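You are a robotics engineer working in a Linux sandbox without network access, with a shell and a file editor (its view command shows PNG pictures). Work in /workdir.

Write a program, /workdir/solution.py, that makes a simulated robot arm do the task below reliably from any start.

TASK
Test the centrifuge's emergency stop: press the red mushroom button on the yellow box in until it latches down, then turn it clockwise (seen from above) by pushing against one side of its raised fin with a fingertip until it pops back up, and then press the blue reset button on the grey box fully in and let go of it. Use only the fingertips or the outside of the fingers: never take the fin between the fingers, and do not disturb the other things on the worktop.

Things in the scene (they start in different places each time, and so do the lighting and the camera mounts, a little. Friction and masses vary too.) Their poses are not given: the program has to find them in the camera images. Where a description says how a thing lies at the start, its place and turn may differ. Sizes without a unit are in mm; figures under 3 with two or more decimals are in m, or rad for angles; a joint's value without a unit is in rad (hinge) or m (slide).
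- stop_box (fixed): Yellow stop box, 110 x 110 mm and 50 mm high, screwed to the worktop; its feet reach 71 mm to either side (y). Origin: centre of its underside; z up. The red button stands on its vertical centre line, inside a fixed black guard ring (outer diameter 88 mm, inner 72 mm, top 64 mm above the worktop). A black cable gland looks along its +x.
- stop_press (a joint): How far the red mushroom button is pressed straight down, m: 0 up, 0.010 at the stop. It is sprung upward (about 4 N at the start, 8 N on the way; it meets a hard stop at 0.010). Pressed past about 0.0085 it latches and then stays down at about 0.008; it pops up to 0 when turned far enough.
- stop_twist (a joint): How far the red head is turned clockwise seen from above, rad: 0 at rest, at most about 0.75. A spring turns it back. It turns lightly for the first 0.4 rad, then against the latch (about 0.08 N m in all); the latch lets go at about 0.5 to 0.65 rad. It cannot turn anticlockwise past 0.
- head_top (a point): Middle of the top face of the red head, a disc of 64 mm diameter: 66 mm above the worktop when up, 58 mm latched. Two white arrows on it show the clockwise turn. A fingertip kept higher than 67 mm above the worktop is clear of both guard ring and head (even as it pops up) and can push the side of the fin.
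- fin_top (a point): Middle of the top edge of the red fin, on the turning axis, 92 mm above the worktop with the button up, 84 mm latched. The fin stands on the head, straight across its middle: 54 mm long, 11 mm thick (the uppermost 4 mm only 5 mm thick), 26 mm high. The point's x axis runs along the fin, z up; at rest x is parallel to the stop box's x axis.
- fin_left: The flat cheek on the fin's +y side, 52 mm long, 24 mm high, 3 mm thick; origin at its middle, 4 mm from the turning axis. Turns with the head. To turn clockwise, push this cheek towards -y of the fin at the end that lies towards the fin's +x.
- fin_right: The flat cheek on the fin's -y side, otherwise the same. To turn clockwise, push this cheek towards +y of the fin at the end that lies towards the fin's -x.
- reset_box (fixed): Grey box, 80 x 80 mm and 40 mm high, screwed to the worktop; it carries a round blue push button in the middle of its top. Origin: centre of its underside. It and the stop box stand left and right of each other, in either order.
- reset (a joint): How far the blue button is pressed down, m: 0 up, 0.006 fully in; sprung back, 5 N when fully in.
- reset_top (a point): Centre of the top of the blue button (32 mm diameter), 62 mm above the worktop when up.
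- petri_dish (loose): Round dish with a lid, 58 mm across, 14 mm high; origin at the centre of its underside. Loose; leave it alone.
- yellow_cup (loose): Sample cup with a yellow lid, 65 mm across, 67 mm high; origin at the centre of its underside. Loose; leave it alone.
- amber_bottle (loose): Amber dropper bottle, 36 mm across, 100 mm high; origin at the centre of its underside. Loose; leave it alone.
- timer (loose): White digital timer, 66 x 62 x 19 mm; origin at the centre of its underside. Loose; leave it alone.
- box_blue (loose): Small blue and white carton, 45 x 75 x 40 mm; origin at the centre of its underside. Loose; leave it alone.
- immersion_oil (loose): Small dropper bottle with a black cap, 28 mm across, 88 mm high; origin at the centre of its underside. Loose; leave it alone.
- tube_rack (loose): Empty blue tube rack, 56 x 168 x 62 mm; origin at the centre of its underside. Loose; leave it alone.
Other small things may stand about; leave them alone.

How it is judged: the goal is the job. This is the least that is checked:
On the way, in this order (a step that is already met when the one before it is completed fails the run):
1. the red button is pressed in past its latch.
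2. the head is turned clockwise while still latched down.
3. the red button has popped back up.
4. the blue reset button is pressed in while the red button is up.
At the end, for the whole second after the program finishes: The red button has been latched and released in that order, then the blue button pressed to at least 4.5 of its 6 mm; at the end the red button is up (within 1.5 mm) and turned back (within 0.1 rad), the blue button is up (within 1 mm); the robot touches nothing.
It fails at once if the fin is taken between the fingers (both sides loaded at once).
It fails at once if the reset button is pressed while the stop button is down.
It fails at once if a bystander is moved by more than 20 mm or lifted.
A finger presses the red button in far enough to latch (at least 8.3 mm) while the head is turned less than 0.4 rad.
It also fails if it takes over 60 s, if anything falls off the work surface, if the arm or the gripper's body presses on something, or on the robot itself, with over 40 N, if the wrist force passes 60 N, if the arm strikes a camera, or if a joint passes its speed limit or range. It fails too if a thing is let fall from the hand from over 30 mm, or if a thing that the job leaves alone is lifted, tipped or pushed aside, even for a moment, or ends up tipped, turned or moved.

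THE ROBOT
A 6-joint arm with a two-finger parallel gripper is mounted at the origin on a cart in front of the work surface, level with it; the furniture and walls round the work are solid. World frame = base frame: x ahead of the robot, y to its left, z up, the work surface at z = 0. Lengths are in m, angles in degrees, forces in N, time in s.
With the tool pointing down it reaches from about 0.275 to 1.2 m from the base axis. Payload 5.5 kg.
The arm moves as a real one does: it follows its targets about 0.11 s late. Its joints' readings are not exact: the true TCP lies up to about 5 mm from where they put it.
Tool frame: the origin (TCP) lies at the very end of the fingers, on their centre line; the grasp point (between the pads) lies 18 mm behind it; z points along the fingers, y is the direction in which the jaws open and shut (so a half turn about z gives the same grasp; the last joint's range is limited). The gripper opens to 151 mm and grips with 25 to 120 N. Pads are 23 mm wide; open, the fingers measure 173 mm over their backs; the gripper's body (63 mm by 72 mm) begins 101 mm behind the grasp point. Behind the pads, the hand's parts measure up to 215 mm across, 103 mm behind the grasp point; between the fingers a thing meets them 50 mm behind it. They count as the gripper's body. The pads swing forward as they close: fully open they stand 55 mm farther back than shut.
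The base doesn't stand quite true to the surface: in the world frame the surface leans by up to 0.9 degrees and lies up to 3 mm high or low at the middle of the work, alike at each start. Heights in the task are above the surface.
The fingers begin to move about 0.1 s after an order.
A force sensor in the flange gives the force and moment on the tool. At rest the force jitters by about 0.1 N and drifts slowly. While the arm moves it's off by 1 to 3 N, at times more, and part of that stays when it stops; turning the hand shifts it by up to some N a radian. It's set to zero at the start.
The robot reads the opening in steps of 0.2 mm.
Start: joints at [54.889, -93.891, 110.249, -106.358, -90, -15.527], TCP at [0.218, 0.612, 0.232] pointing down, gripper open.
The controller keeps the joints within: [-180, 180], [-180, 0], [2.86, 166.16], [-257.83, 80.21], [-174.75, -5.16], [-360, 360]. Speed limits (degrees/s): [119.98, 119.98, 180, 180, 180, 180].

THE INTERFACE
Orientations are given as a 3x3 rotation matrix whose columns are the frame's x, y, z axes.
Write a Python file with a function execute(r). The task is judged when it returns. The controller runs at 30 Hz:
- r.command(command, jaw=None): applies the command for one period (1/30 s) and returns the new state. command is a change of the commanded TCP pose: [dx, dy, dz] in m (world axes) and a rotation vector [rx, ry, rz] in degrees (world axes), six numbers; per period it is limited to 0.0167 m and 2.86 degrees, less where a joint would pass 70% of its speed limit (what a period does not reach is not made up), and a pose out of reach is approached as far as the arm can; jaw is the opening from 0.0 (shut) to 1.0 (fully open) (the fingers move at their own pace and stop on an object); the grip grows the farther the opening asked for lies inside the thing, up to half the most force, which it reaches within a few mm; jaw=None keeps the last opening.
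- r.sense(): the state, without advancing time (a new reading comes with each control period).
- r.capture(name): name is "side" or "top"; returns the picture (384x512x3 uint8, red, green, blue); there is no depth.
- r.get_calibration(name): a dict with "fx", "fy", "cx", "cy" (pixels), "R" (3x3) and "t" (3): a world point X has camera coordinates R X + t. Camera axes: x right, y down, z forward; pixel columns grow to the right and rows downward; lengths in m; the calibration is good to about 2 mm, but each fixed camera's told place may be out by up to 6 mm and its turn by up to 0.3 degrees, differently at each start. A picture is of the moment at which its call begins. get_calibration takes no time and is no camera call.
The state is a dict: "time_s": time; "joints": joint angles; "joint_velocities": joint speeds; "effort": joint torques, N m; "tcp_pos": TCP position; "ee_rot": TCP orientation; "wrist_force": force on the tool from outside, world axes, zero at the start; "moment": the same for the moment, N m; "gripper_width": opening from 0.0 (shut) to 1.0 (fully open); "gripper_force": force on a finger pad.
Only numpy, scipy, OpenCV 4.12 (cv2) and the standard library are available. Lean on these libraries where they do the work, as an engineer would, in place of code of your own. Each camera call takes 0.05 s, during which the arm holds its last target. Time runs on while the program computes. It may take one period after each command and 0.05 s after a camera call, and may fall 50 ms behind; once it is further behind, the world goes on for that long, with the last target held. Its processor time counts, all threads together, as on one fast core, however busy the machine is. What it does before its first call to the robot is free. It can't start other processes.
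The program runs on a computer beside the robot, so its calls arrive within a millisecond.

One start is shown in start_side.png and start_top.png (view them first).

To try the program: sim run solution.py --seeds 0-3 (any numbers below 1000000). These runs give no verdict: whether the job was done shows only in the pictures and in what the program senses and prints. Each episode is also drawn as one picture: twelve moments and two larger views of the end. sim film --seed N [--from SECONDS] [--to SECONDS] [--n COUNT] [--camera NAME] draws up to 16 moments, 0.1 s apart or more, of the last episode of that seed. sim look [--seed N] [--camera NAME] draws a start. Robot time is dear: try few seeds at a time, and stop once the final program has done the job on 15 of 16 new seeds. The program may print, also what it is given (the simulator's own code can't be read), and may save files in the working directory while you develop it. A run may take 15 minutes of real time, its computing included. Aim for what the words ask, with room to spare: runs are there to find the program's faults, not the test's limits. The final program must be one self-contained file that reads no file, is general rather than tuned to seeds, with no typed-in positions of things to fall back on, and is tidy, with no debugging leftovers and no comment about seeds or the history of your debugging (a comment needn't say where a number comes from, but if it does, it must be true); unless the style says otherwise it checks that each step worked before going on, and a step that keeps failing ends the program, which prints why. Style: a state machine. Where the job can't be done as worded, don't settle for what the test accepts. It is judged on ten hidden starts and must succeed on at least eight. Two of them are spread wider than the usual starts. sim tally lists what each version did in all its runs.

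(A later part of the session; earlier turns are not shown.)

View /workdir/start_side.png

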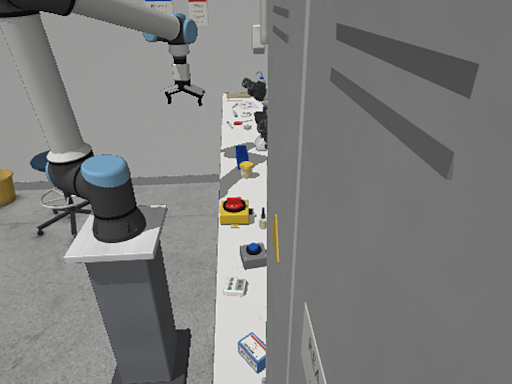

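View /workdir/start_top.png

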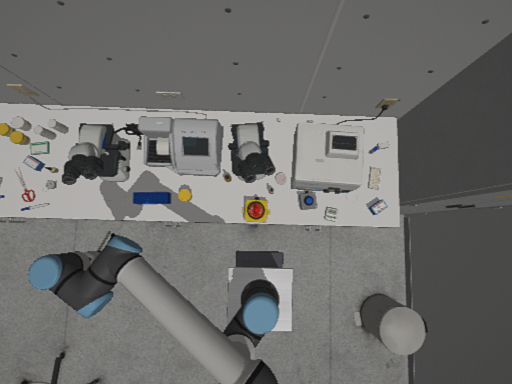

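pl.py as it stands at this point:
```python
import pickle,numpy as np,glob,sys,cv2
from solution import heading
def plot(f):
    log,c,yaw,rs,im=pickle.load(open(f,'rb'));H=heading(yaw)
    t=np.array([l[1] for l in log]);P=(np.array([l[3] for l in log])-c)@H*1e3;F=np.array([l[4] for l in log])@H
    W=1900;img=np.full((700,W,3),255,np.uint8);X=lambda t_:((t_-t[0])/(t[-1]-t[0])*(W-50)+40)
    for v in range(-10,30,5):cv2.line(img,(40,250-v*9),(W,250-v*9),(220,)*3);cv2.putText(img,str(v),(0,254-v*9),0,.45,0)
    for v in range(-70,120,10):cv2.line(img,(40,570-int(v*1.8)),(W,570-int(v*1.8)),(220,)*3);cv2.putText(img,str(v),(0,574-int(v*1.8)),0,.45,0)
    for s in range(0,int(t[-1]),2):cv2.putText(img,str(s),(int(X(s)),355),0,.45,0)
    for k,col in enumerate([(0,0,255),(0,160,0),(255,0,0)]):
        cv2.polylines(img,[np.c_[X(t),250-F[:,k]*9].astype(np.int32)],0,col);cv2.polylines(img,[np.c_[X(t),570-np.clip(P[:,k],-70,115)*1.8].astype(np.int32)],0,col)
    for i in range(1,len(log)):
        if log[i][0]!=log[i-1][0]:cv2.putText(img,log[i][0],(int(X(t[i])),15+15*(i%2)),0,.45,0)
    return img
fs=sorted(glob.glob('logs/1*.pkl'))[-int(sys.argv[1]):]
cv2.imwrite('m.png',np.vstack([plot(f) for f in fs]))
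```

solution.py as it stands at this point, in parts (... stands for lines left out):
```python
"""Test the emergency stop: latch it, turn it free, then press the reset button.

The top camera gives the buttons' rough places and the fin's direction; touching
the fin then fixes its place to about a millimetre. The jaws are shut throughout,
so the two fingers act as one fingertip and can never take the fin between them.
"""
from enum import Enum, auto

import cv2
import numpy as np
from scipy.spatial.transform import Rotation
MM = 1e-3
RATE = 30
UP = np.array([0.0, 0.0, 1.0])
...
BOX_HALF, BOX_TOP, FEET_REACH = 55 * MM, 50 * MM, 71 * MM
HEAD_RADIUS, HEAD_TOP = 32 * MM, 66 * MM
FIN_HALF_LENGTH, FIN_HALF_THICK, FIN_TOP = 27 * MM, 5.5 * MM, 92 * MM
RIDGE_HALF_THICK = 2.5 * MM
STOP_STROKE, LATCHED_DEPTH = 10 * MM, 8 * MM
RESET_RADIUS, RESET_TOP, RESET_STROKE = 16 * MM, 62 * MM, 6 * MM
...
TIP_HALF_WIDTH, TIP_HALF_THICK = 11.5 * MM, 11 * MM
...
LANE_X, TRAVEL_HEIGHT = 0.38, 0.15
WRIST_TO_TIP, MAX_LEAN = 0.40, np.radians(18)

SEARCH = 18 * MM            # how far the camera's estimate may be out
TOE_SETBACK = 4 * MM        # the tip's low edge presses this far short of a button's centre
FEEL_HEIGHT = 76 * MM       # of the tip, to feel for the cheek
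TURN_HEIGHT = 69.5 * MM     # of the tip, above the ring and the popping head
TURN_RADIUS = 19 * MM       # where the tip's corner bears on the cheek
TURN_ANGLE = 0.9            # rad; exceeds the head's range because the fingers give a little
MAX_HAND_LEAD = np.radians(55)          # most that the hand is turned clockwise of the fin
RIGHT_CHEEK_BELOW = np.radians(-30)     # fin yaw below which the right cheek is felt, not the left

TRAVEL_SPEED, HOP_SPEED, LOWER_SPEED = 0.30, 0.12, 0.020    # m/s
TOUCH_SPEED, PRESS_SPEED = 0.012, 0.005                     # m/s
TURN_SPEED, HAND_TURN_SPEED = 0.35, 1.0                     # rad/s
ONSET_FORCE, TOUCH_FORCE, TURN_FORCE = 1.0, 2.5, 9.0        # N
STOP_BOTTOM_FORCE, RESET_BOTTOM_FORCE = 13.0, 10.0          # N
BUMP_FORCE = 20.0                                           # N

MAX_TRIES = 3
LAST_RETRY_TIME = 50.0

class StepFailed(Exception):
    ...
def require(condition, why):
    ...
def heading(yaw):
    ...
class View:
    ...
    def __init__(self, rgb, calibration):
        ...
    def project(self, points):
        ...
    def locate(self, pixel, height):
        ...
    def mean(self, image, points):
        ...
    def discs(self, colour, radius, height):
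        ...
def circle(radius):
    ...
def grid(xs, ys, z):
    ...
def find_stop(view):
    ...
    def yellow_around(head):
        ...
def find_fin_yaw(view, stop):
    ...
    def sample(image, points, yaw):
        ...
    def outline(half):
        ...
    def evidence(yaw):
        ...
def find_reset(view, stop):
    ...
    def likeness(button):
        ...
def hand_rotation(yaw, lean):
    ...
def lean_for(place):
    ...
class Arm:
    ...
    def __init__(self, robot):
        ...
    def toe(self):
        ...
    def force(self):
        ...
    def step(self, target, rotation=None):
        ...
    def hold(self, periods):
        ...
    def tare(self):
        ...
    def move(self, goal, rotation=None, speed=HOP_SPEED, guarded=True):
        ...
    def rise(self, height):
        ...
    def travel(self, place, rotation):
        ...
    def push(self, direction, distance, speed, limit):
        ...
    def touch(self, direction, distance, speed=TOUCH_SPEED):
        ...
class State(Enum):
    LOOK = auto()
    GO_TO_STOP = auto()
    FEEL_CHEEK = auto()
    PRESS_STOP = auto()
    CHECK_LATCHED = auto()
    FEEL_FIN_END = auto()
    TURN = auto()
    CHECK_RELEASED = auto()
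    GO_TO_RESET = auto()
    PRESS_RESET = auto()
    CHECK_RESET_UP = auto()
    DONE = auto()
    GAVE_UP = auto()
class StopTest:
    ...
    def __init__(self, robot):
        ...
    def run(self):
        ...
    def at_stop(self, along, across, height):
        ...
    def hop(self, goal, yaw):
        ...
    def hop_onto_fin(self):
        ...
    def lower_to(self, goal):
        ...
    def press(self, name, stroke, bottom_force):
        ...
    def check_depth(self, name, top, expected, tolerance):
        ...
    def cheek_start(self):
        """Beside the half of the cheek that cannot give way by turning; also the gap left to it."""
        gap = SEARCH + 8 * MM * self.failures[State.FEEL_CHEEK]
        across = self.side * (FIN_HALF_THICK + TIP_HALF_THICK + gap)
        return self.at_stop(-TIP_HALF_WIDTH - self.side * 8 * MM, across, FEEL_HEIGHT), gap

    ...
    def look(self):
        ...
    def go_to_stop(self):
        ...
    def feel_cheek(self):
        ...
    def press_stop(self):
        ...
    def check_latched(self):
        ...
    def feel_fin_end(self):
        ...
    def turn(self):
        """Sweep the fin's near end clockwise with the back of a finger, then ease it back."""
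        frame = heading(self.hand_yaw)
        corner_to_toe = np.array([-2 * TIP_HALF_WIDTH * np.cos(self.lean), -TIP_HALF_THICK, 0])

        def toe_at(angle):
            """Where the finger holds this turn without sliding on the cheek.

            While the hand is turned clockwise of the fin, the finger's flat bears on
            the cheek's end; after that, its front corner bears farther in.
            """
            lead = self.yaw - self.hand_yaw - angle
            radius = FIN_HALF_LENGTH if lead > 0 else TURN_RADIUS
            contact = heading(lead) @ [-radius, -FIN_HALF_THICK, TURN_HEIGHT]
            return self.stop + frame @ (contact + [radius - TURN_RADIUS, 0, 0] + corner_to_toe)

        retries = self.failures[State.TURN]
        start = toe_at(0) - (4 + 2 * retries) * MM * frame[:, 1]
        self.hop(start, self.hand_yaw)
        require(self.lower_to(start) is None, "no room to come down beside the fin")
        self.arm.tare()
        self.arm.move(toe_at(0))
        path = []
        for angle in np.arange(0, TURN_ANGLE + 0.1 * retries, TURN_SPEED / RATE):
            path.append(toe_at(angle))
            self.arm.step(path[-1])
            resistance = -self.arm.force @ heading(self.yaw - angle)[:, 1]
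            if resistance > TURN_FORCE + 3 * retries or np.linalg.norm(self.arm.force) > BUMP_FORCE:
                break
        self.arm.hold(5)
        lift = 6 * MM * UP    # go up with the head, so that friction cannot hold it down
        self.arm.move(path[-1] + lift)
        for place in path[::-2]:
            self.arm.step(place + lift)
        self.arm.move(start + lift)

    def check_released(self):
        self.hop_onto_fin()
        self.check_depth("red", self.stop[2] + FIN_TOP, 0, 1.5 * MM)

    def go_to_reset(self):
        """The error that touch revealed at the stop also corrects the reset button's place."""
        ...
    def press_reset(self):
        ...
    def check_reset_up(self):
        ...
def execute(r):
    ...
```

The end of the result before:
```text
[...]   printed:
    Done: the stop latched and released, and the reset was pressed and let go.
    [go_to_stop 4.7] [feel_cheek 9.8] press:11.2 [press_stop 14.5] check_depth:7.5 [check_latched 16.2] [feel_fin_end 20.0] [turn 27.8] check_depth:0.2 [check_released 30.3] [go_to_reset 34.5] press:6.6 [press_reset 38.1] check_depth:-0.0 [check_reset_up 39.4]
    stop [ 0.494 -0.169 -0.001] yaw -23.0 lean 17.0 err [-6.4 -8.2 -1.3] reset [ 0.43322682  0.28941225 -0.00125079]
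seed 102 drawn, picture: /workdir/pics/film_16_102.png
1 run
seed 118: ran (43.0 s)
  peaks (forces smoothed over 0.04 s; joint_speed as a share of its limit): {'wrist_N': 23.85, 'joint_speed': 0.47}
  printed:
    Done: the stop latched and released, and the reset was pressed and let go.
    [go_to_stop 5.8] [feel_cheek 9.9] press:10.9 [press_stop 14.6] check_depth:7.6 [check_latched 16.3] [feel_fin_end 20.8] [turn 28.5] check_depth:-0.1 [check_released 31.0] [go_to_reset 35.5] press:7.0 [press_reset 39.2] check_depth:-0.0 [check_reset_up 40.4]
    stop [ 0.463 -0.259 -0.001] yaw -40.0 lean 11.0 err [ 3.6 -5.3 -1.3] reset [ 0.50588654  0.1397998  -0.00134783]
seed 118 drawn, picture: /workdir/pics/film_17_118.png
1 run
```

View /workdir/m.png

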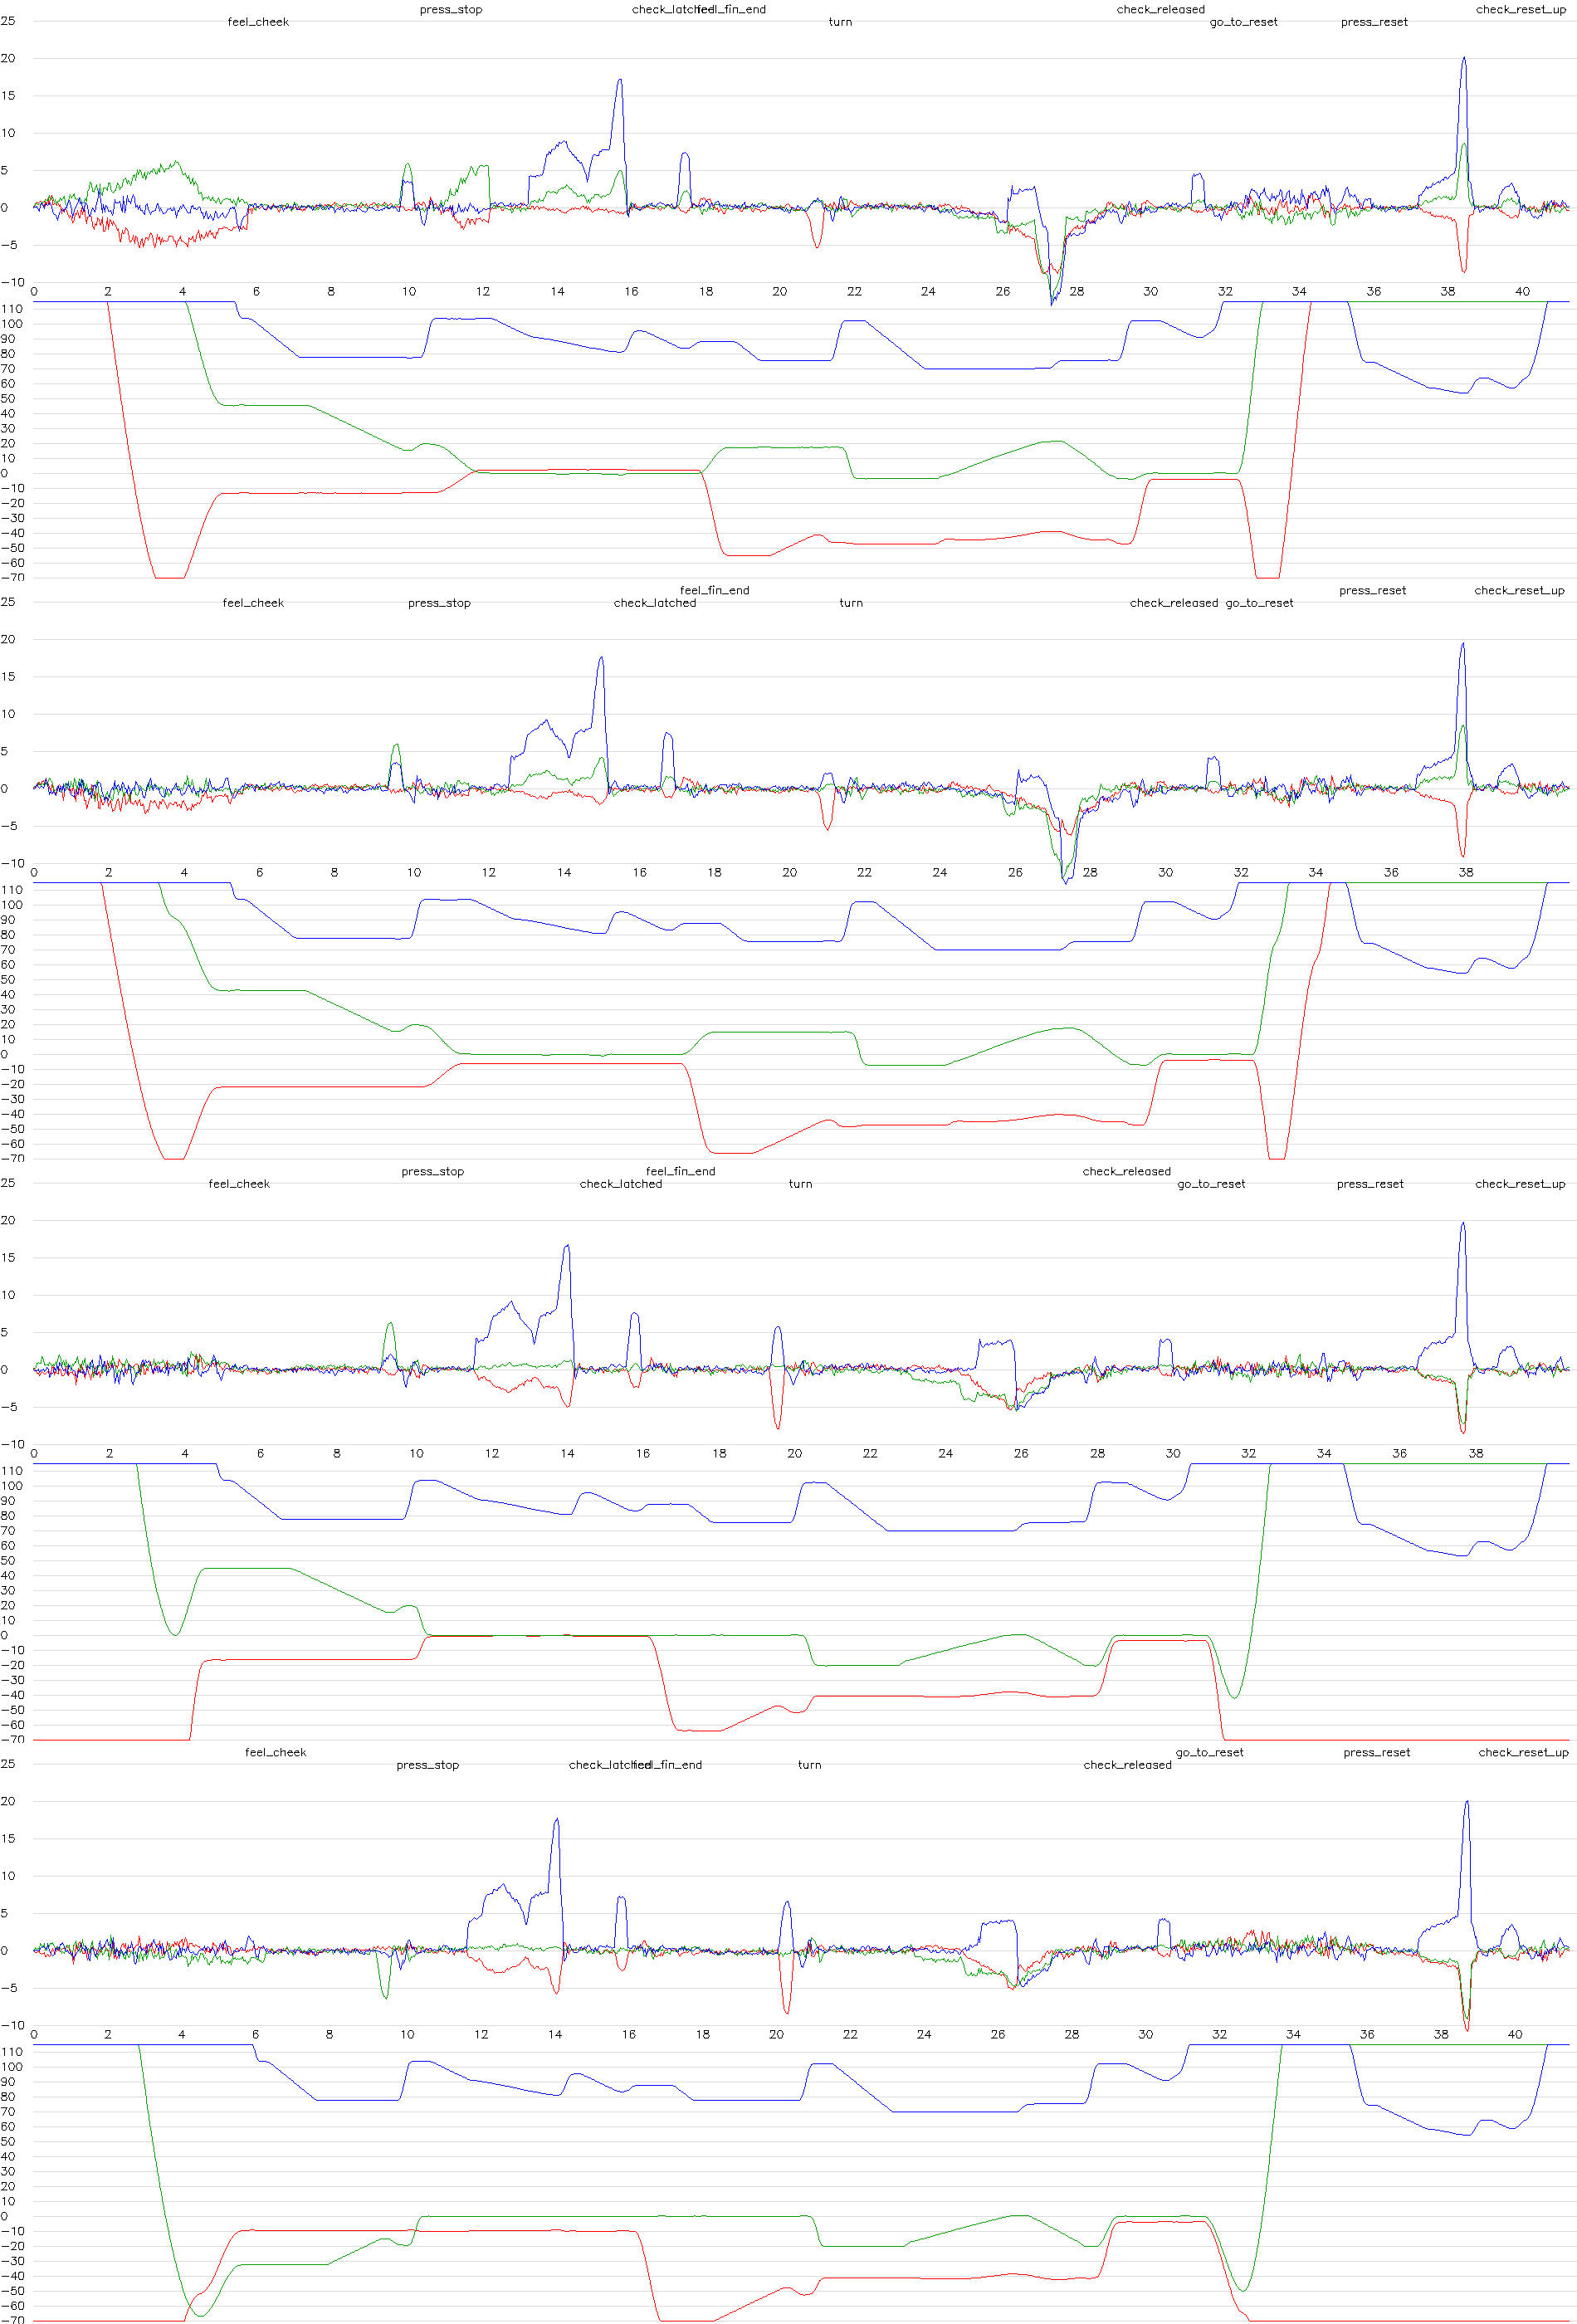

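```bash
cd /workdir; python3 - <<'E'
s=open('solution.py').read()
a=s.index("        lift = 6 * MM * UP");b=s.index("    def check_released")
s=s[:a]+'''        # Rise a little on the way back, so that friction cannot hold the freed head down.
        for count, place in enumerate(path[::-2]):
            lift = min(count, 4) * MM * UP
            self.arm.step(place + lift)
        self.arm.move(start + lift)

'''+s[b:]
s=s.replace("TURN_ANGLE = 0.9            #","TURN_ANGLE = 0.85           #").replace("1.0, 2.5, 9.0 ","1.0, 2.5, 8.0 ")
s=s.replace("the fin then fixes its place to about a millimetre. The jaws are shut throughout,\nso the two fingers act as one fingertip and can never take the fin between them.","the fin then fixes its place. The jaws are shut for all of the work, so the two\nfingers act as one fingertip and cannot take the fin between them.")
open('solution.py','w').write(s)
E
cat > inj.py <<'E'

_look=StopTest.look;_turn=StopTest.turn
def look(self):
    _look(self);d=-self.side*heading(self.yaw)[:,1]*.021
    self.stop=self.stop_as_seen=self.stop+d;self.reset_as_seen=self.reset_as_seen+d
def turn(self):
    global TURN_ANGLE
    TURN_ANGLE=.85 if self.failures[State.TURN] else .4
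    _turn(self)
StopTest.look=look;StopTest.turn=turn
E
rm logs/1*; cat solution.py inj.py dbg_tail.py > dbg.py; sim run dbg.py --seeds 0; cat solution.py dbg_tail.py > dbg.py; sim run dbg.py --seeds 123; python3 pl.py 2
```

View /workdir/m.png

```text
seed 0: ran (45.73 s)
  peaks (forces smoothed over 0.04 s; joint_speed as a share of its limit): {'wrist_N': 20.61, 'joint_speed': 0.41}
  printed:
    CHECK_RELEASED failed: the red button stands 7.3 mm in
    Done: the stop latched and released, and the reset was pressed and let go.
    [go_to_stop 2.6] [feel_cheek 5.4] press:11.0 [press_stop 10.2] check_depth:7.4 [check_latched 12.0] [feel_fin_end 15.8] [turn 21.1] [turn 32.2] check_depth:-0.3 [check_released 34.8] [go_to_reset 38.5] press:6.8 [press_reset 41.9] check_depth:0.0 [check_reset_up 43.1]
    stop [ 0.488  0.244 -0.003] yaw -1.0 lean 16.0 err [-0.9 18.  -2.7] reset [ 0.51866976 -0.10851818 -0.00273087]
seed 0 drawn, picture: /workdir/pics/film_18_0.png
1 run
seed 123: ran (40.87 s)
  peaks (forces smoothed over 0.04 s; joint_speed as a share of its limit): {'wrist_N': 22.4, 'joint_speed': 0.42}
  printed:
    Done: the stop latched and released, and the reset was pressed and let go.
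    [go_to_stop 5.0] [feel_cheek 9.8] press:11.2 [press_stop 15.4] check_depth:7.6 [check_latched 17.1] [feel_fin_end 20.2] [turn 27.4] check_depth:-0.0 [check_released 30.0] [go_to_reset 33.4] press:6.7 [press_reset 37.0] check_depth:-0.0 [check_reset_up 38.2]
    stop [ 0.516 -0.12  -0.001] yaw 43.0 lean 18.0 err [ -4.3 -12.4  -1.4] reset [ 0.49237955  0.15603183 -0.00138161]
seed 123 drawn, picture: /workdir/pics/film_19_123.png
1 run
```

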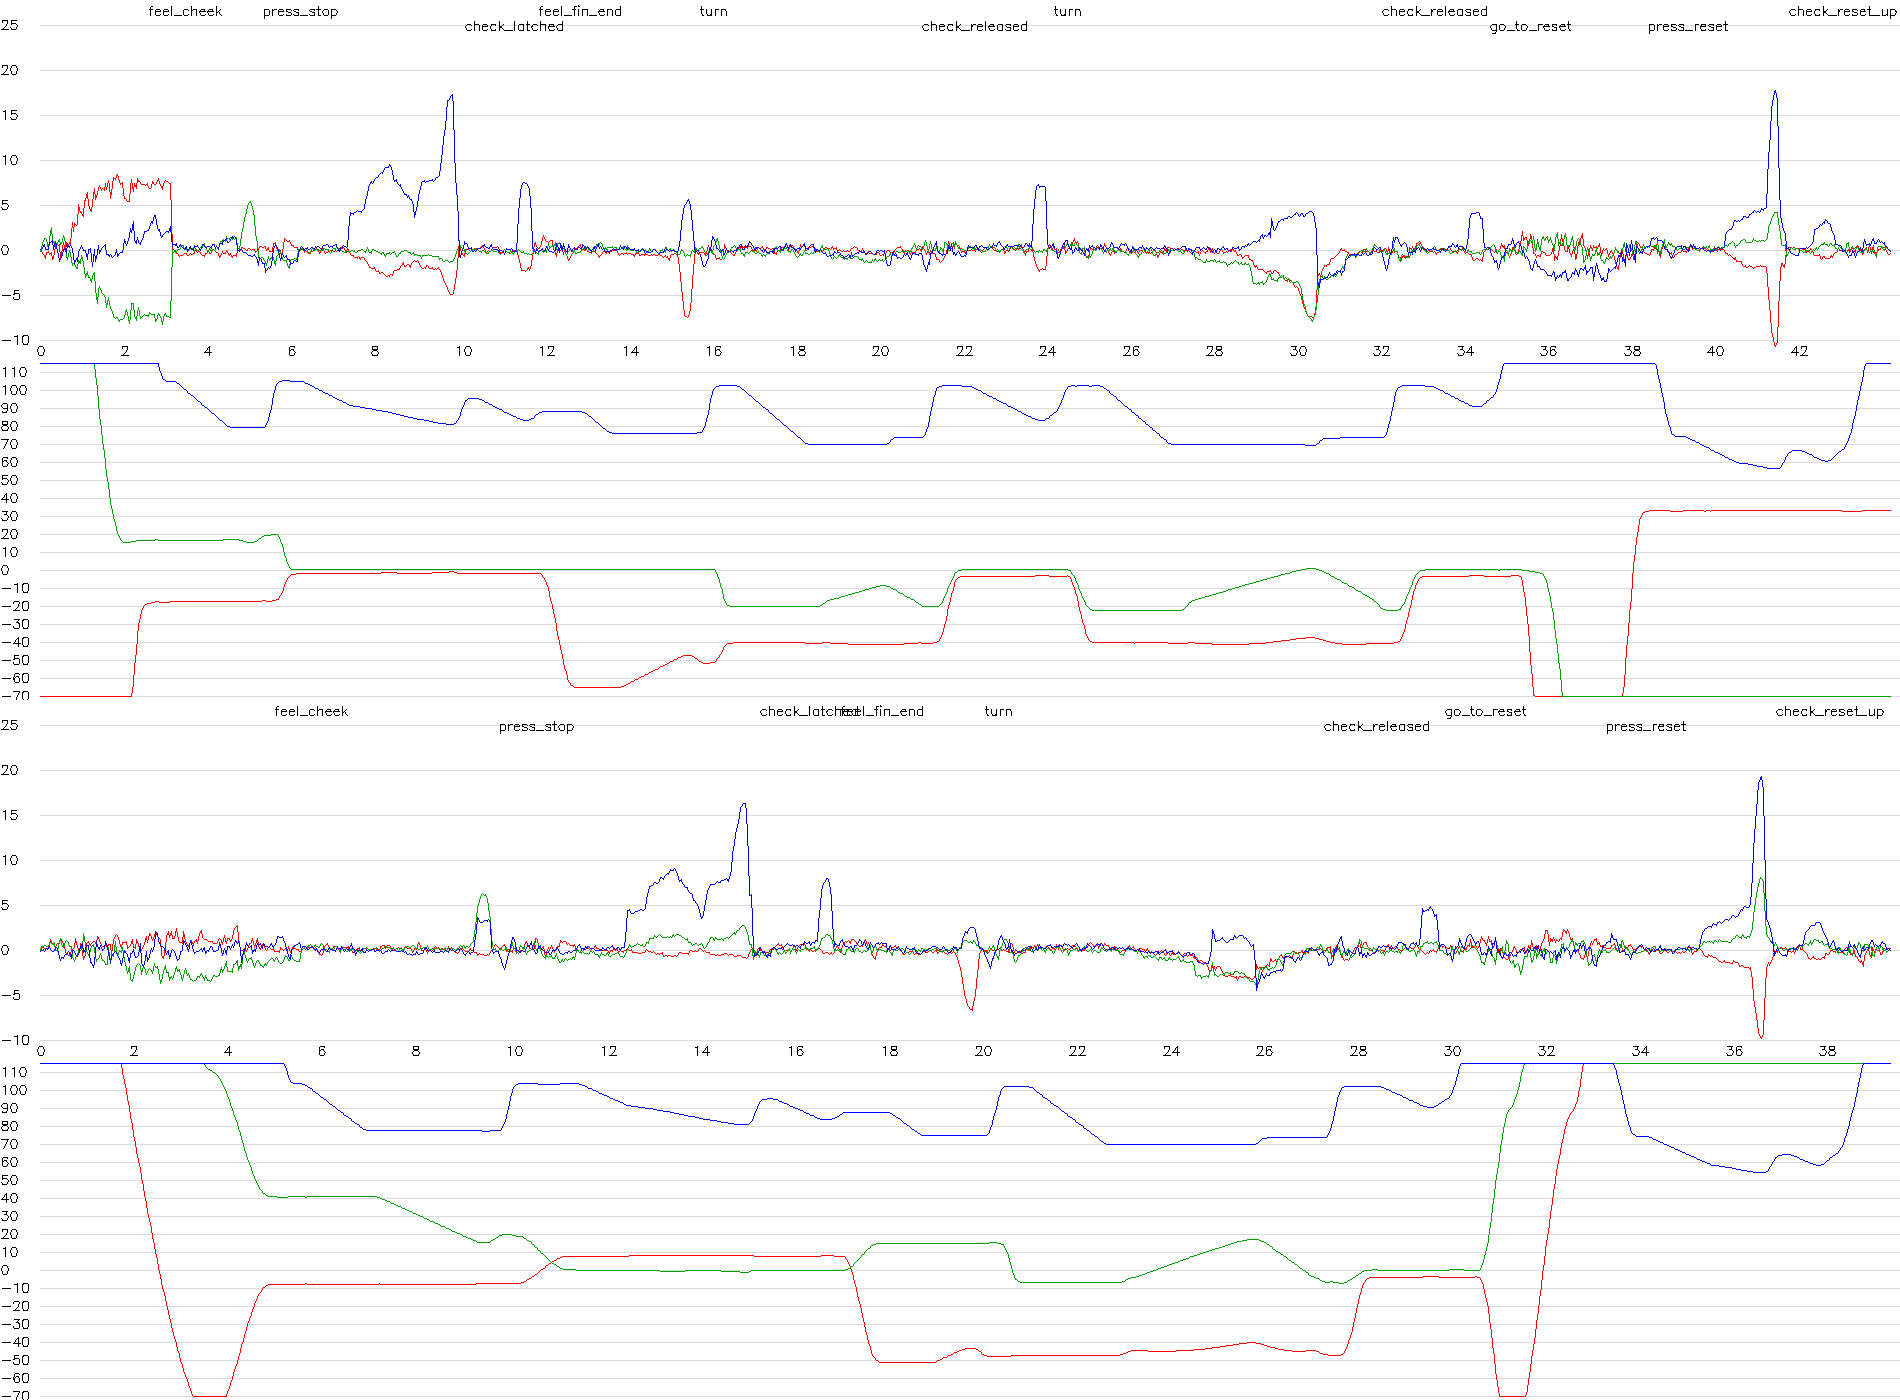

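```bash
cd /workdir; sed -i 's/-TIP_HALF_WIDTH - self.side \* 8 \* MM, across/-TIP_HALF_WIDTH - self.side * 12 * MM, across/' solution.py; sed -n '1,50p;255,300p' solution.py; awk 'length>110' solution.py; sim run solution.py --seeds 200-207
```

```text
"""Test the emergency stop: latch it, turn it free, then press the reset button.

The top camera gives the buttons' rough places and the fin's direction; touching
the fin then fixes its place. The jaws are shut for all of the work, so the two
fingers act as one fingertip and cannot take the fin between them.
"""
from enum import Enum, auto

import cv2
import numpy as np
from scipy.spatial.transform import Rotation

MM = 1e-3
RATE = 30
UP = np.array([0.0, 0.0, 1.0])

# The things. Heights are above the worktop, with the buttons up.
BOX_HALF, BOX_TOP, FEET_REACH = 55 * MM, 50 * MM, 71 * MM
HEAD_RADIUS, HEAD_TOP = 32 * MM, 66 * MM
FIN_HALF_LENGTH, FIN_HALF_THICK, FIN_TOP = 27 * MM, 5.5 * MM, 92 * MM
RIDGE_HALF_THICK = 2.5 * MM
STOP_STROKE, LATCHED_DEPTH = 10 * MM, 8 * MM
RESET_RADIUS, RESET_TOP, RESET_STROKE = 16 * MM, 62 * MM, 6 * MM

# The shut fingertip: half its size across the pads and over the fingers' backs.
TIP_HALF_WIDTH, TIP_HALF_THICK = 11.5 * MM, 11 * MM

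# The wrist keeps to a lane along the worktop's front, clear of the tall
# instruments at the back; the hand leans to reach forward from there.
LANE_X, TRAVEL_HEIGHT = 0.38, 0.15
WRIST_TO_TIP, MAX_LEAN = 0.40, np.radians(18)

SEARCH = 18 * MM            # how far the camera's estimate may be out
TOE_SETBACK = 4 * MM        # the tip's low edge presses this far short of a button's centre
FEEL_HEIGHT = 76 * MM       # of the tip, to feel for the cheek
TURN_HEIGHT = 69.5 * MM     # of the tip, above the ring and the popping head
TURN_RADIUS = 19 * MM       # where the tip's corner bears on the cheek
TURN_ANGLE = 0.85           # rad; exceeds the head's range because the fingers give a little
MAX_HAND_LEAD = np.radians(55)          # most that the hand is turned clockwise of the fin
RIGHT_CHEEK_BELOW = np.radians(-30)     # fin yaw below which the right cheek is felt, not the left

TRAVEL_SPEED, HOP_SPEED, LOWER_SPEED = 0.30, 0.12, 0.020    # m/s
TOUCH_SPEED, PRESS_SPEED = 0.012, 0.005                     # m/s
TURN_SPEED, HAND_TURN_SPEED = 0.35, 1.0                     # rad/s
ONSET_FORCE, TOUCH_FORCE, TURN_FORCE = 1.0, 2.5, 8.0        # N
STOP_BOTTOM_FORCE, RESET_BOTTOM_FORCE = 13.0, 10.0          # N
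BUMP_FORCE = 20.0                                           # N

MAX_TRIES = 3
LAST_RETRY_TIME = 50.0
            load = -self.force @ direction
            if load < ONSET_FORCE:
                onset = self.toe
            elif load > limit and (self.zero - self.hold(4)) @ direction > 0.8 * limit:
                return onset
        return None

    def touch(self, direction, distance, speed=TOUCH_SPEED):
        """From free space, feel along a line; returns the toe's place at first contact, or None."""
        self.tare()
        return self.push(direction, distance, speed, TOUCH_FORCE)


# ---------------------------------------------------------------- the job

class State(Enum):
    LOOK = auto()
    GO_TO_STOP = auto()
    FEEL_CHEEK = auto()
    PRESS_STOP = auto()
    CHECK_LATCHED = auto()
    FEEL_FIN_END = auto()
    TURN = auto()
    CHECK_RELEASED = auto()
    GO_TO_RESET = auto()
    PRESS_RESET = auto()
    CHECK_RESET_UP = auto()
    DONE = auto()
    GAVE_UP = auto()


class StopTest:
    """The state machine. `stop` and `reset` are the points on the worktop under the buttons."""

    def __init__(self, robot):
        self.robot, self.arm = robot, Arm(robot)
        self.failures = dict.fromkeys(State, 0)
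        self.stop = self.stop_as_seen = self.reset = self.reset_as_seen = None
        self.yaw = self.hand_yaw = self.lean = self.side = None
        self.latched_depth = self.reset_top = None

    def run(self):
        steps = {  # state: (action, state if it worked, state if it failed)
            State.LOOK: (self.look, State.GO_TO_STOP, State.LOOK),
            State.GO_TO_STOP: (self.go_to_stop, State.FEEL_CHEEK, State.GO_TO_STOP),
            State.FEEL_CHEEK: (self.feel_cheek, State.PRESS_STOP, State.FEEL_CHEEK),
seed 200: ran (38.68 s)
  peaks (forces smoothed over 0.04 s; joint_speed as a share of its limit): {'wrist_N': 21.71, 'joint_speed': 0.38}
  printed:
    Done: the stop latched and released, and the reset was pressed and let go.
seed 201: ran (38.88 s)
  peaks (forces smoothed over 0.04 s; joint_speed as a share of its limit): {'wrist_N': 21.59, 'joint_speed': 0.39}
  printed:
    Done: the stop latched and released, and the reset was pressed and let go.
seed 202: ran (39.85 s)
  peaks (forces smoothed over 0.04 s; joint_speed as a share of its limit): {'wrist_N': 21.97, 'joint_speed': 0.42}
  printed:
    Done: the stop latched and released, and the reset was pressed and let go.
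seed 203: ran (38.75 s)
  peaks (forces smoothed over 0.04 s; joint_speed as a share of its limit): {'wrist_N': 21.97, 'joint_speed': 0.39}
  printed:
    Done: the stop latched and released, and the reset was pressed and let go.
seed 204: ran (40.35 s)
  peaks (forces smoothed over 0.04 s; joint_speed as a share of its limit): {'wrist_N': 23.16, 'joint_speed': 0.45}
  printed:
    Done: the stop latched and released, and the reset was pressed and let go.
seed 205: ran (40.18 s)
  peaks (forces smoothed over 0.04 s; joint_speed as a share of its limit): {'wrist_N': 22.66, 'joint_speed': 0.43}
  printed:
    Done: the stop latched and released, and the reset was pressed and let go.
seed 206: ran (38.15 s)
  peaks (forces smoothed over 0.04 s; joint_speed as a share of its limit): {'wrist_N': 21.45, 'joint_speed': 0.34}
  printed:
    Done: the stop latched and released, and the reset was pressed and let go.
seed 207: ran (39.15 s)
  peaks (forces smoothed over 0.04 s; joint_speed as a share of its limit): {'wrist_N': 20.61, 'joint_speed': 0.4}
  printed:
    Done: the stop latched and released, and the reset was pressed and let go.
seed 200 drawn, picture: /workdir/pics/film_27_200.png
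seed 201 drawn, picture: /workdir/pics/film_27_201.png
seed 202 drawn, picture: /workdir/pics/film_27_202.png
seed 203 drawn, picture: /workdir/pics/film_27_203.png
seed 204 drawn, picture: /workdir/pics/film_27_204.png
seed 205 drawn, picture: /workdir/pics/film_27_205.png
seed 206 drawn, picture: /workdir/pics/film_27_206.png
seed 207 drawn, picture: /workdir/pics/film_27_207.png
8 run
```

```bash
cd /workdir; sim run solution.py --seeds 208-215 | grep -v drawn; python3 - <<'E'
import cv2,glob,numpy as np,subprocess,re
T=[]
for s in range(200,216):
    e=cv2.imread(sorted(glob.glob(f'pics/film_*_{s}.png'))[-1])[675:1125,:600]
    p=re.search(r'/\S+png',subprocess.run(['sim','look','--seed',str(s),'--camera','top'],capture_output=True,text=True).stdout)[0]
    b=cv2.resize(cv2.imread(p),(600,450))
    T.append(np.vstack([cv2.resize(i[165:275,150:470],None,fx=1.5,fy=1.5,interpolation=cv2.INTER_CUBIC) for i in(b,e)]+[np.zeros((8,480,3),np.uint8)]))
cv2.imwrite('m.png',np.vstack([np.hstack(T[i:i+4]) for i in range(0,16,4)]))
E
sim tally
```

View /workdir/m.png

View /workdir/pics/film_27_204.png

```text
seed 208: ran (40.55 s)
  peaks (forces smoothed over 0.04 s; joint_speed as a share of its limit): {'wrist_N': 20.07, 'joint_speed': 0.38}
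  printed:
    Done: the stop latched and released, and the reset was pressed and let go.
seed 209: ran (41.22 s)
  peaks (forces smoothed over 0.04 s; joint_speed as a share of its limit): {'wrist_N': 22.23, 'joint_speed': 0.45}
  printed:
    Done: the stop latched and released, and the reset was pressed and let go.
seed 210: ran (38.88 s)
  peaks (forces smoothed over 0.04 s; joint_speed as a share of its limit): {'wrist_N': 22.81, 'joint_speed': 0.43}
  printed:
    Done: the stop latched and released, and the reset was pressed and let go.
seed 211: ran (40.42 s)
  peaks (forces smoothed over 0.04 s; joint_speed as a share of its limit): {'wrist_N': 24.57, 'joint_speed': 0.45}
  printed:
    Done: the stop latched and released, and the reset was pressed and let go.
seed 212: ran (38.32 s)
  peaks (forces smoothed over 0.04 s; joint_speed as a share of its limit): {'wrist_N': 19.93, 'joint_speed': 0.37}
  printed:
    Done: the stop latched and released, and the reset was pressed and let go.
seed 213: ran (40.28 s)
  peaks (forces smoothed over 0.04 s; joint_speed as a share of its limit): {'wrist_N': 19.81, 'joint_speed': 0.43}
  printed:
    Done: the stop latched and released, and the reset was pressed and let go.
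seed 214: ran (40.52 s)
  peaks (forces smoothed over 0.04 s; joint_speed as a share of its limit): {'wrist_N': 20.8, 'joint_speed': 0.44}
  printed:
    Done: the stop latched and released, and the reset was pressed and let go.
seed 215: ran (38.62 s)
  peaks (forces smoothed over 0.04 s; joint_speed as a share of its limit): {'wrist_N': 22.28, 'joint_speed': 0.38}
  printed:
    Done: the stop latched and released, and the reset was pressed and let go.
8 run
version 1, grab.py: 8 runs, on seeds 0-7; peak wrist force 0 N, highest fall 0 mm, largest shift of a thing to be left alone 0 mm
version 2, exp.py: 1 runs, on seeds 4; peak wrist force 27 N, highest fall 0 mm, largest shift of a thing to be left alone 0 mm
version 3, dbg.py: 2 runs, on seeds 0-1; peak wrist force 27 N, highest fall 0 mm, largest shift of a thing to be left alone 0 mm
version 4, dbg.py: 2 runs, on seeds 1,109; peak wrist force 23 N, highest fall 0 mm, largest shift of a thing to be left alone 0 mm
version 5, dbg.py: 4 runs, on seeds 1,102,104,118; peak wrist force 24 N, highest fall 0 mm, largest shift of a thing to be left alone 0 mm
version 6, dbg.py: 1 runs, on seeds 0; peak wrist force 21 N, highest fall 0 mm, largest shift of a thing to be left alone 0 mm
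version 7, dbg.py: 1 runs, on seeds 123; peak wrist force 22 N, highest fall 0 mm, largest shift of a thing to be left alone 0 mm
version 8, solution.py as it stands: 16 runs, on seeds 200-215; peak wrist force 25 N, highest fall 0 mm, largest shift of a thing to be left alone 0 mm
```

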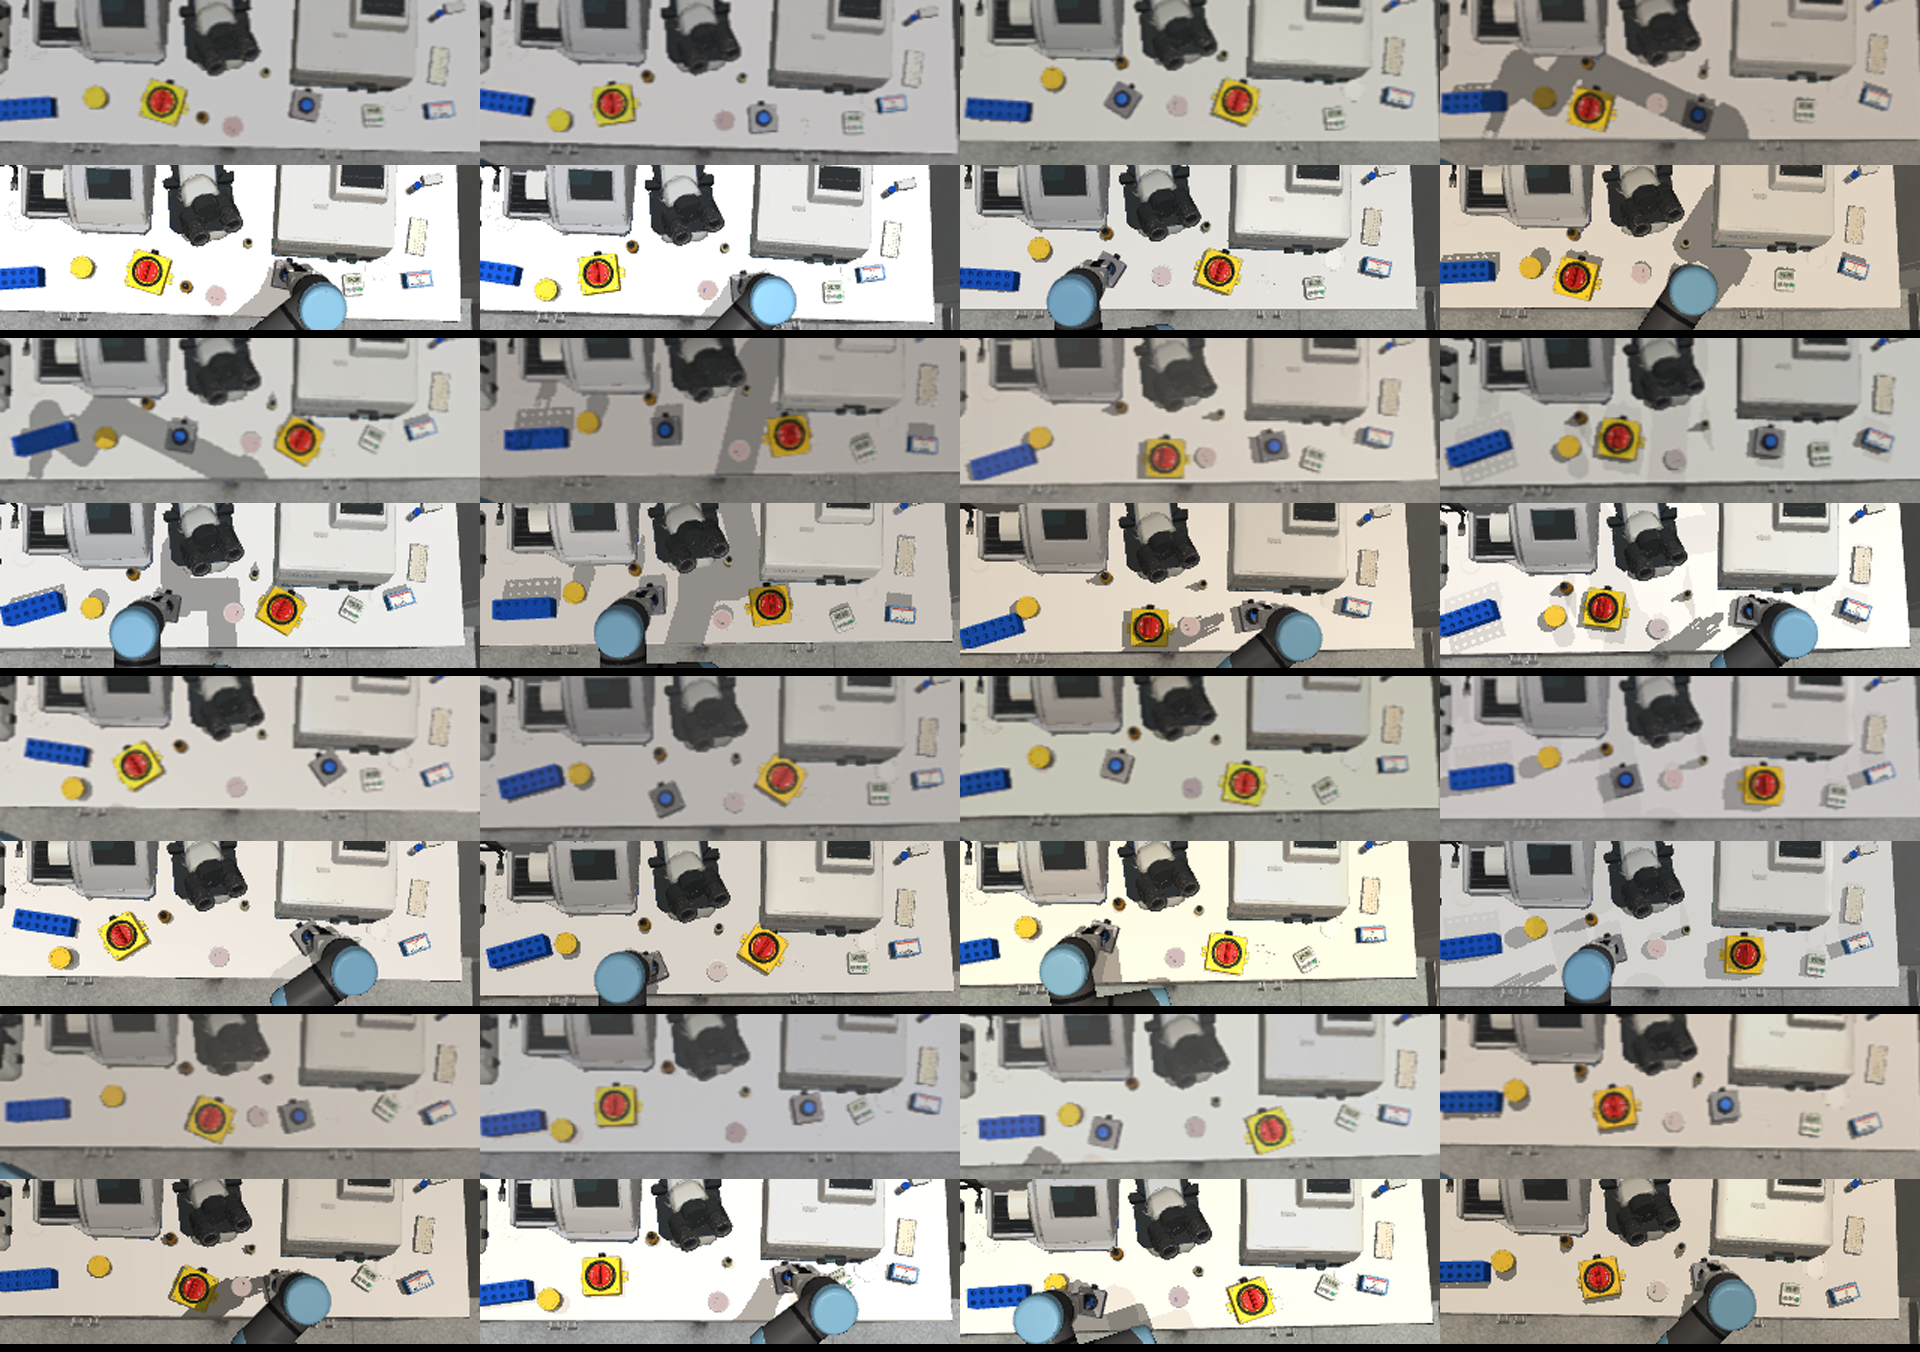

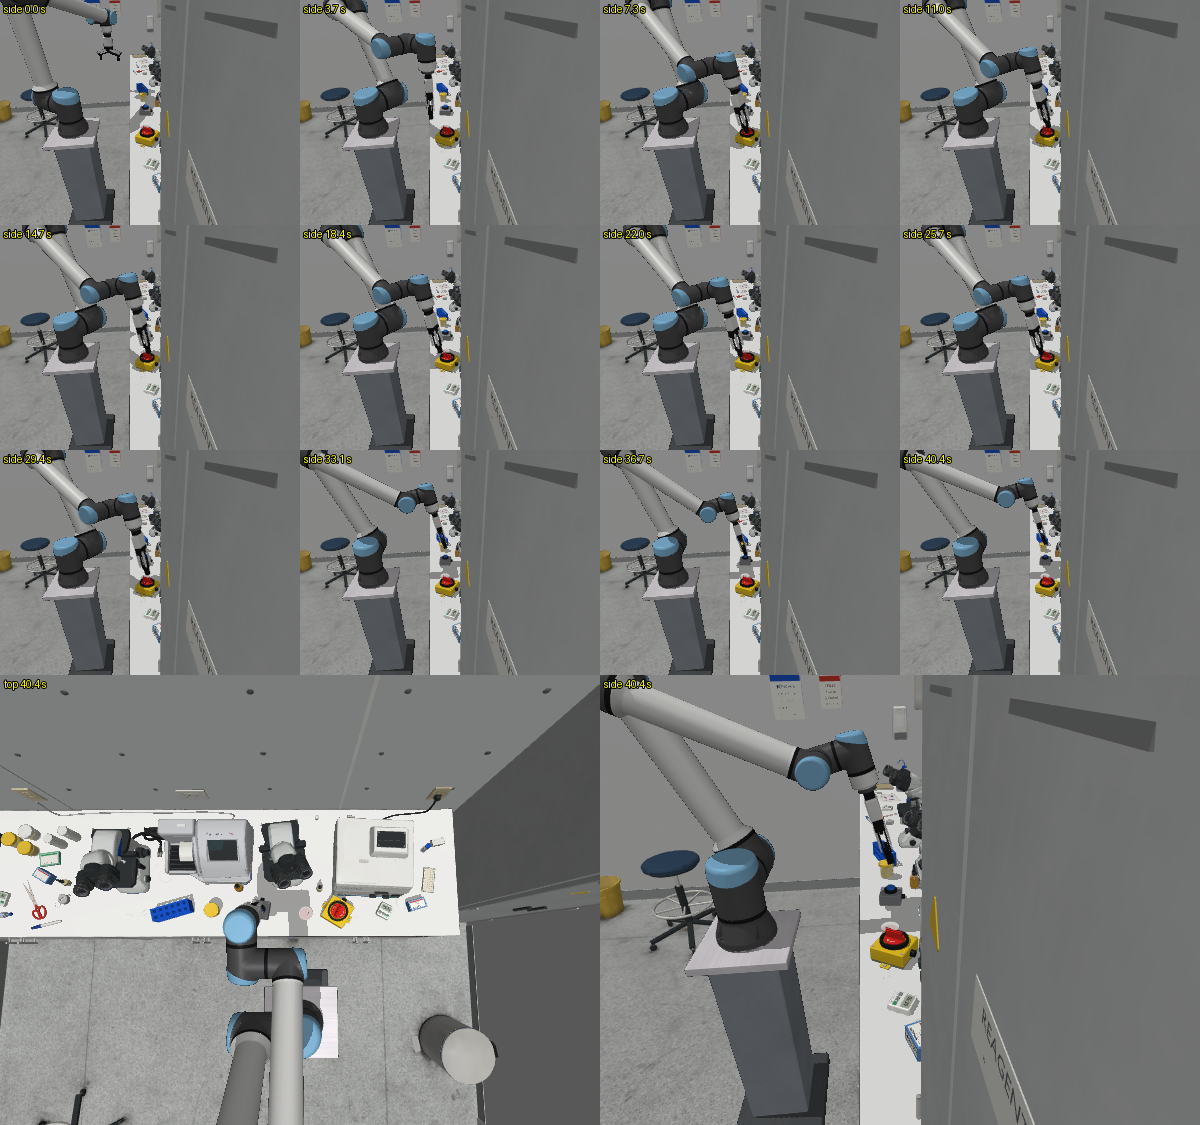

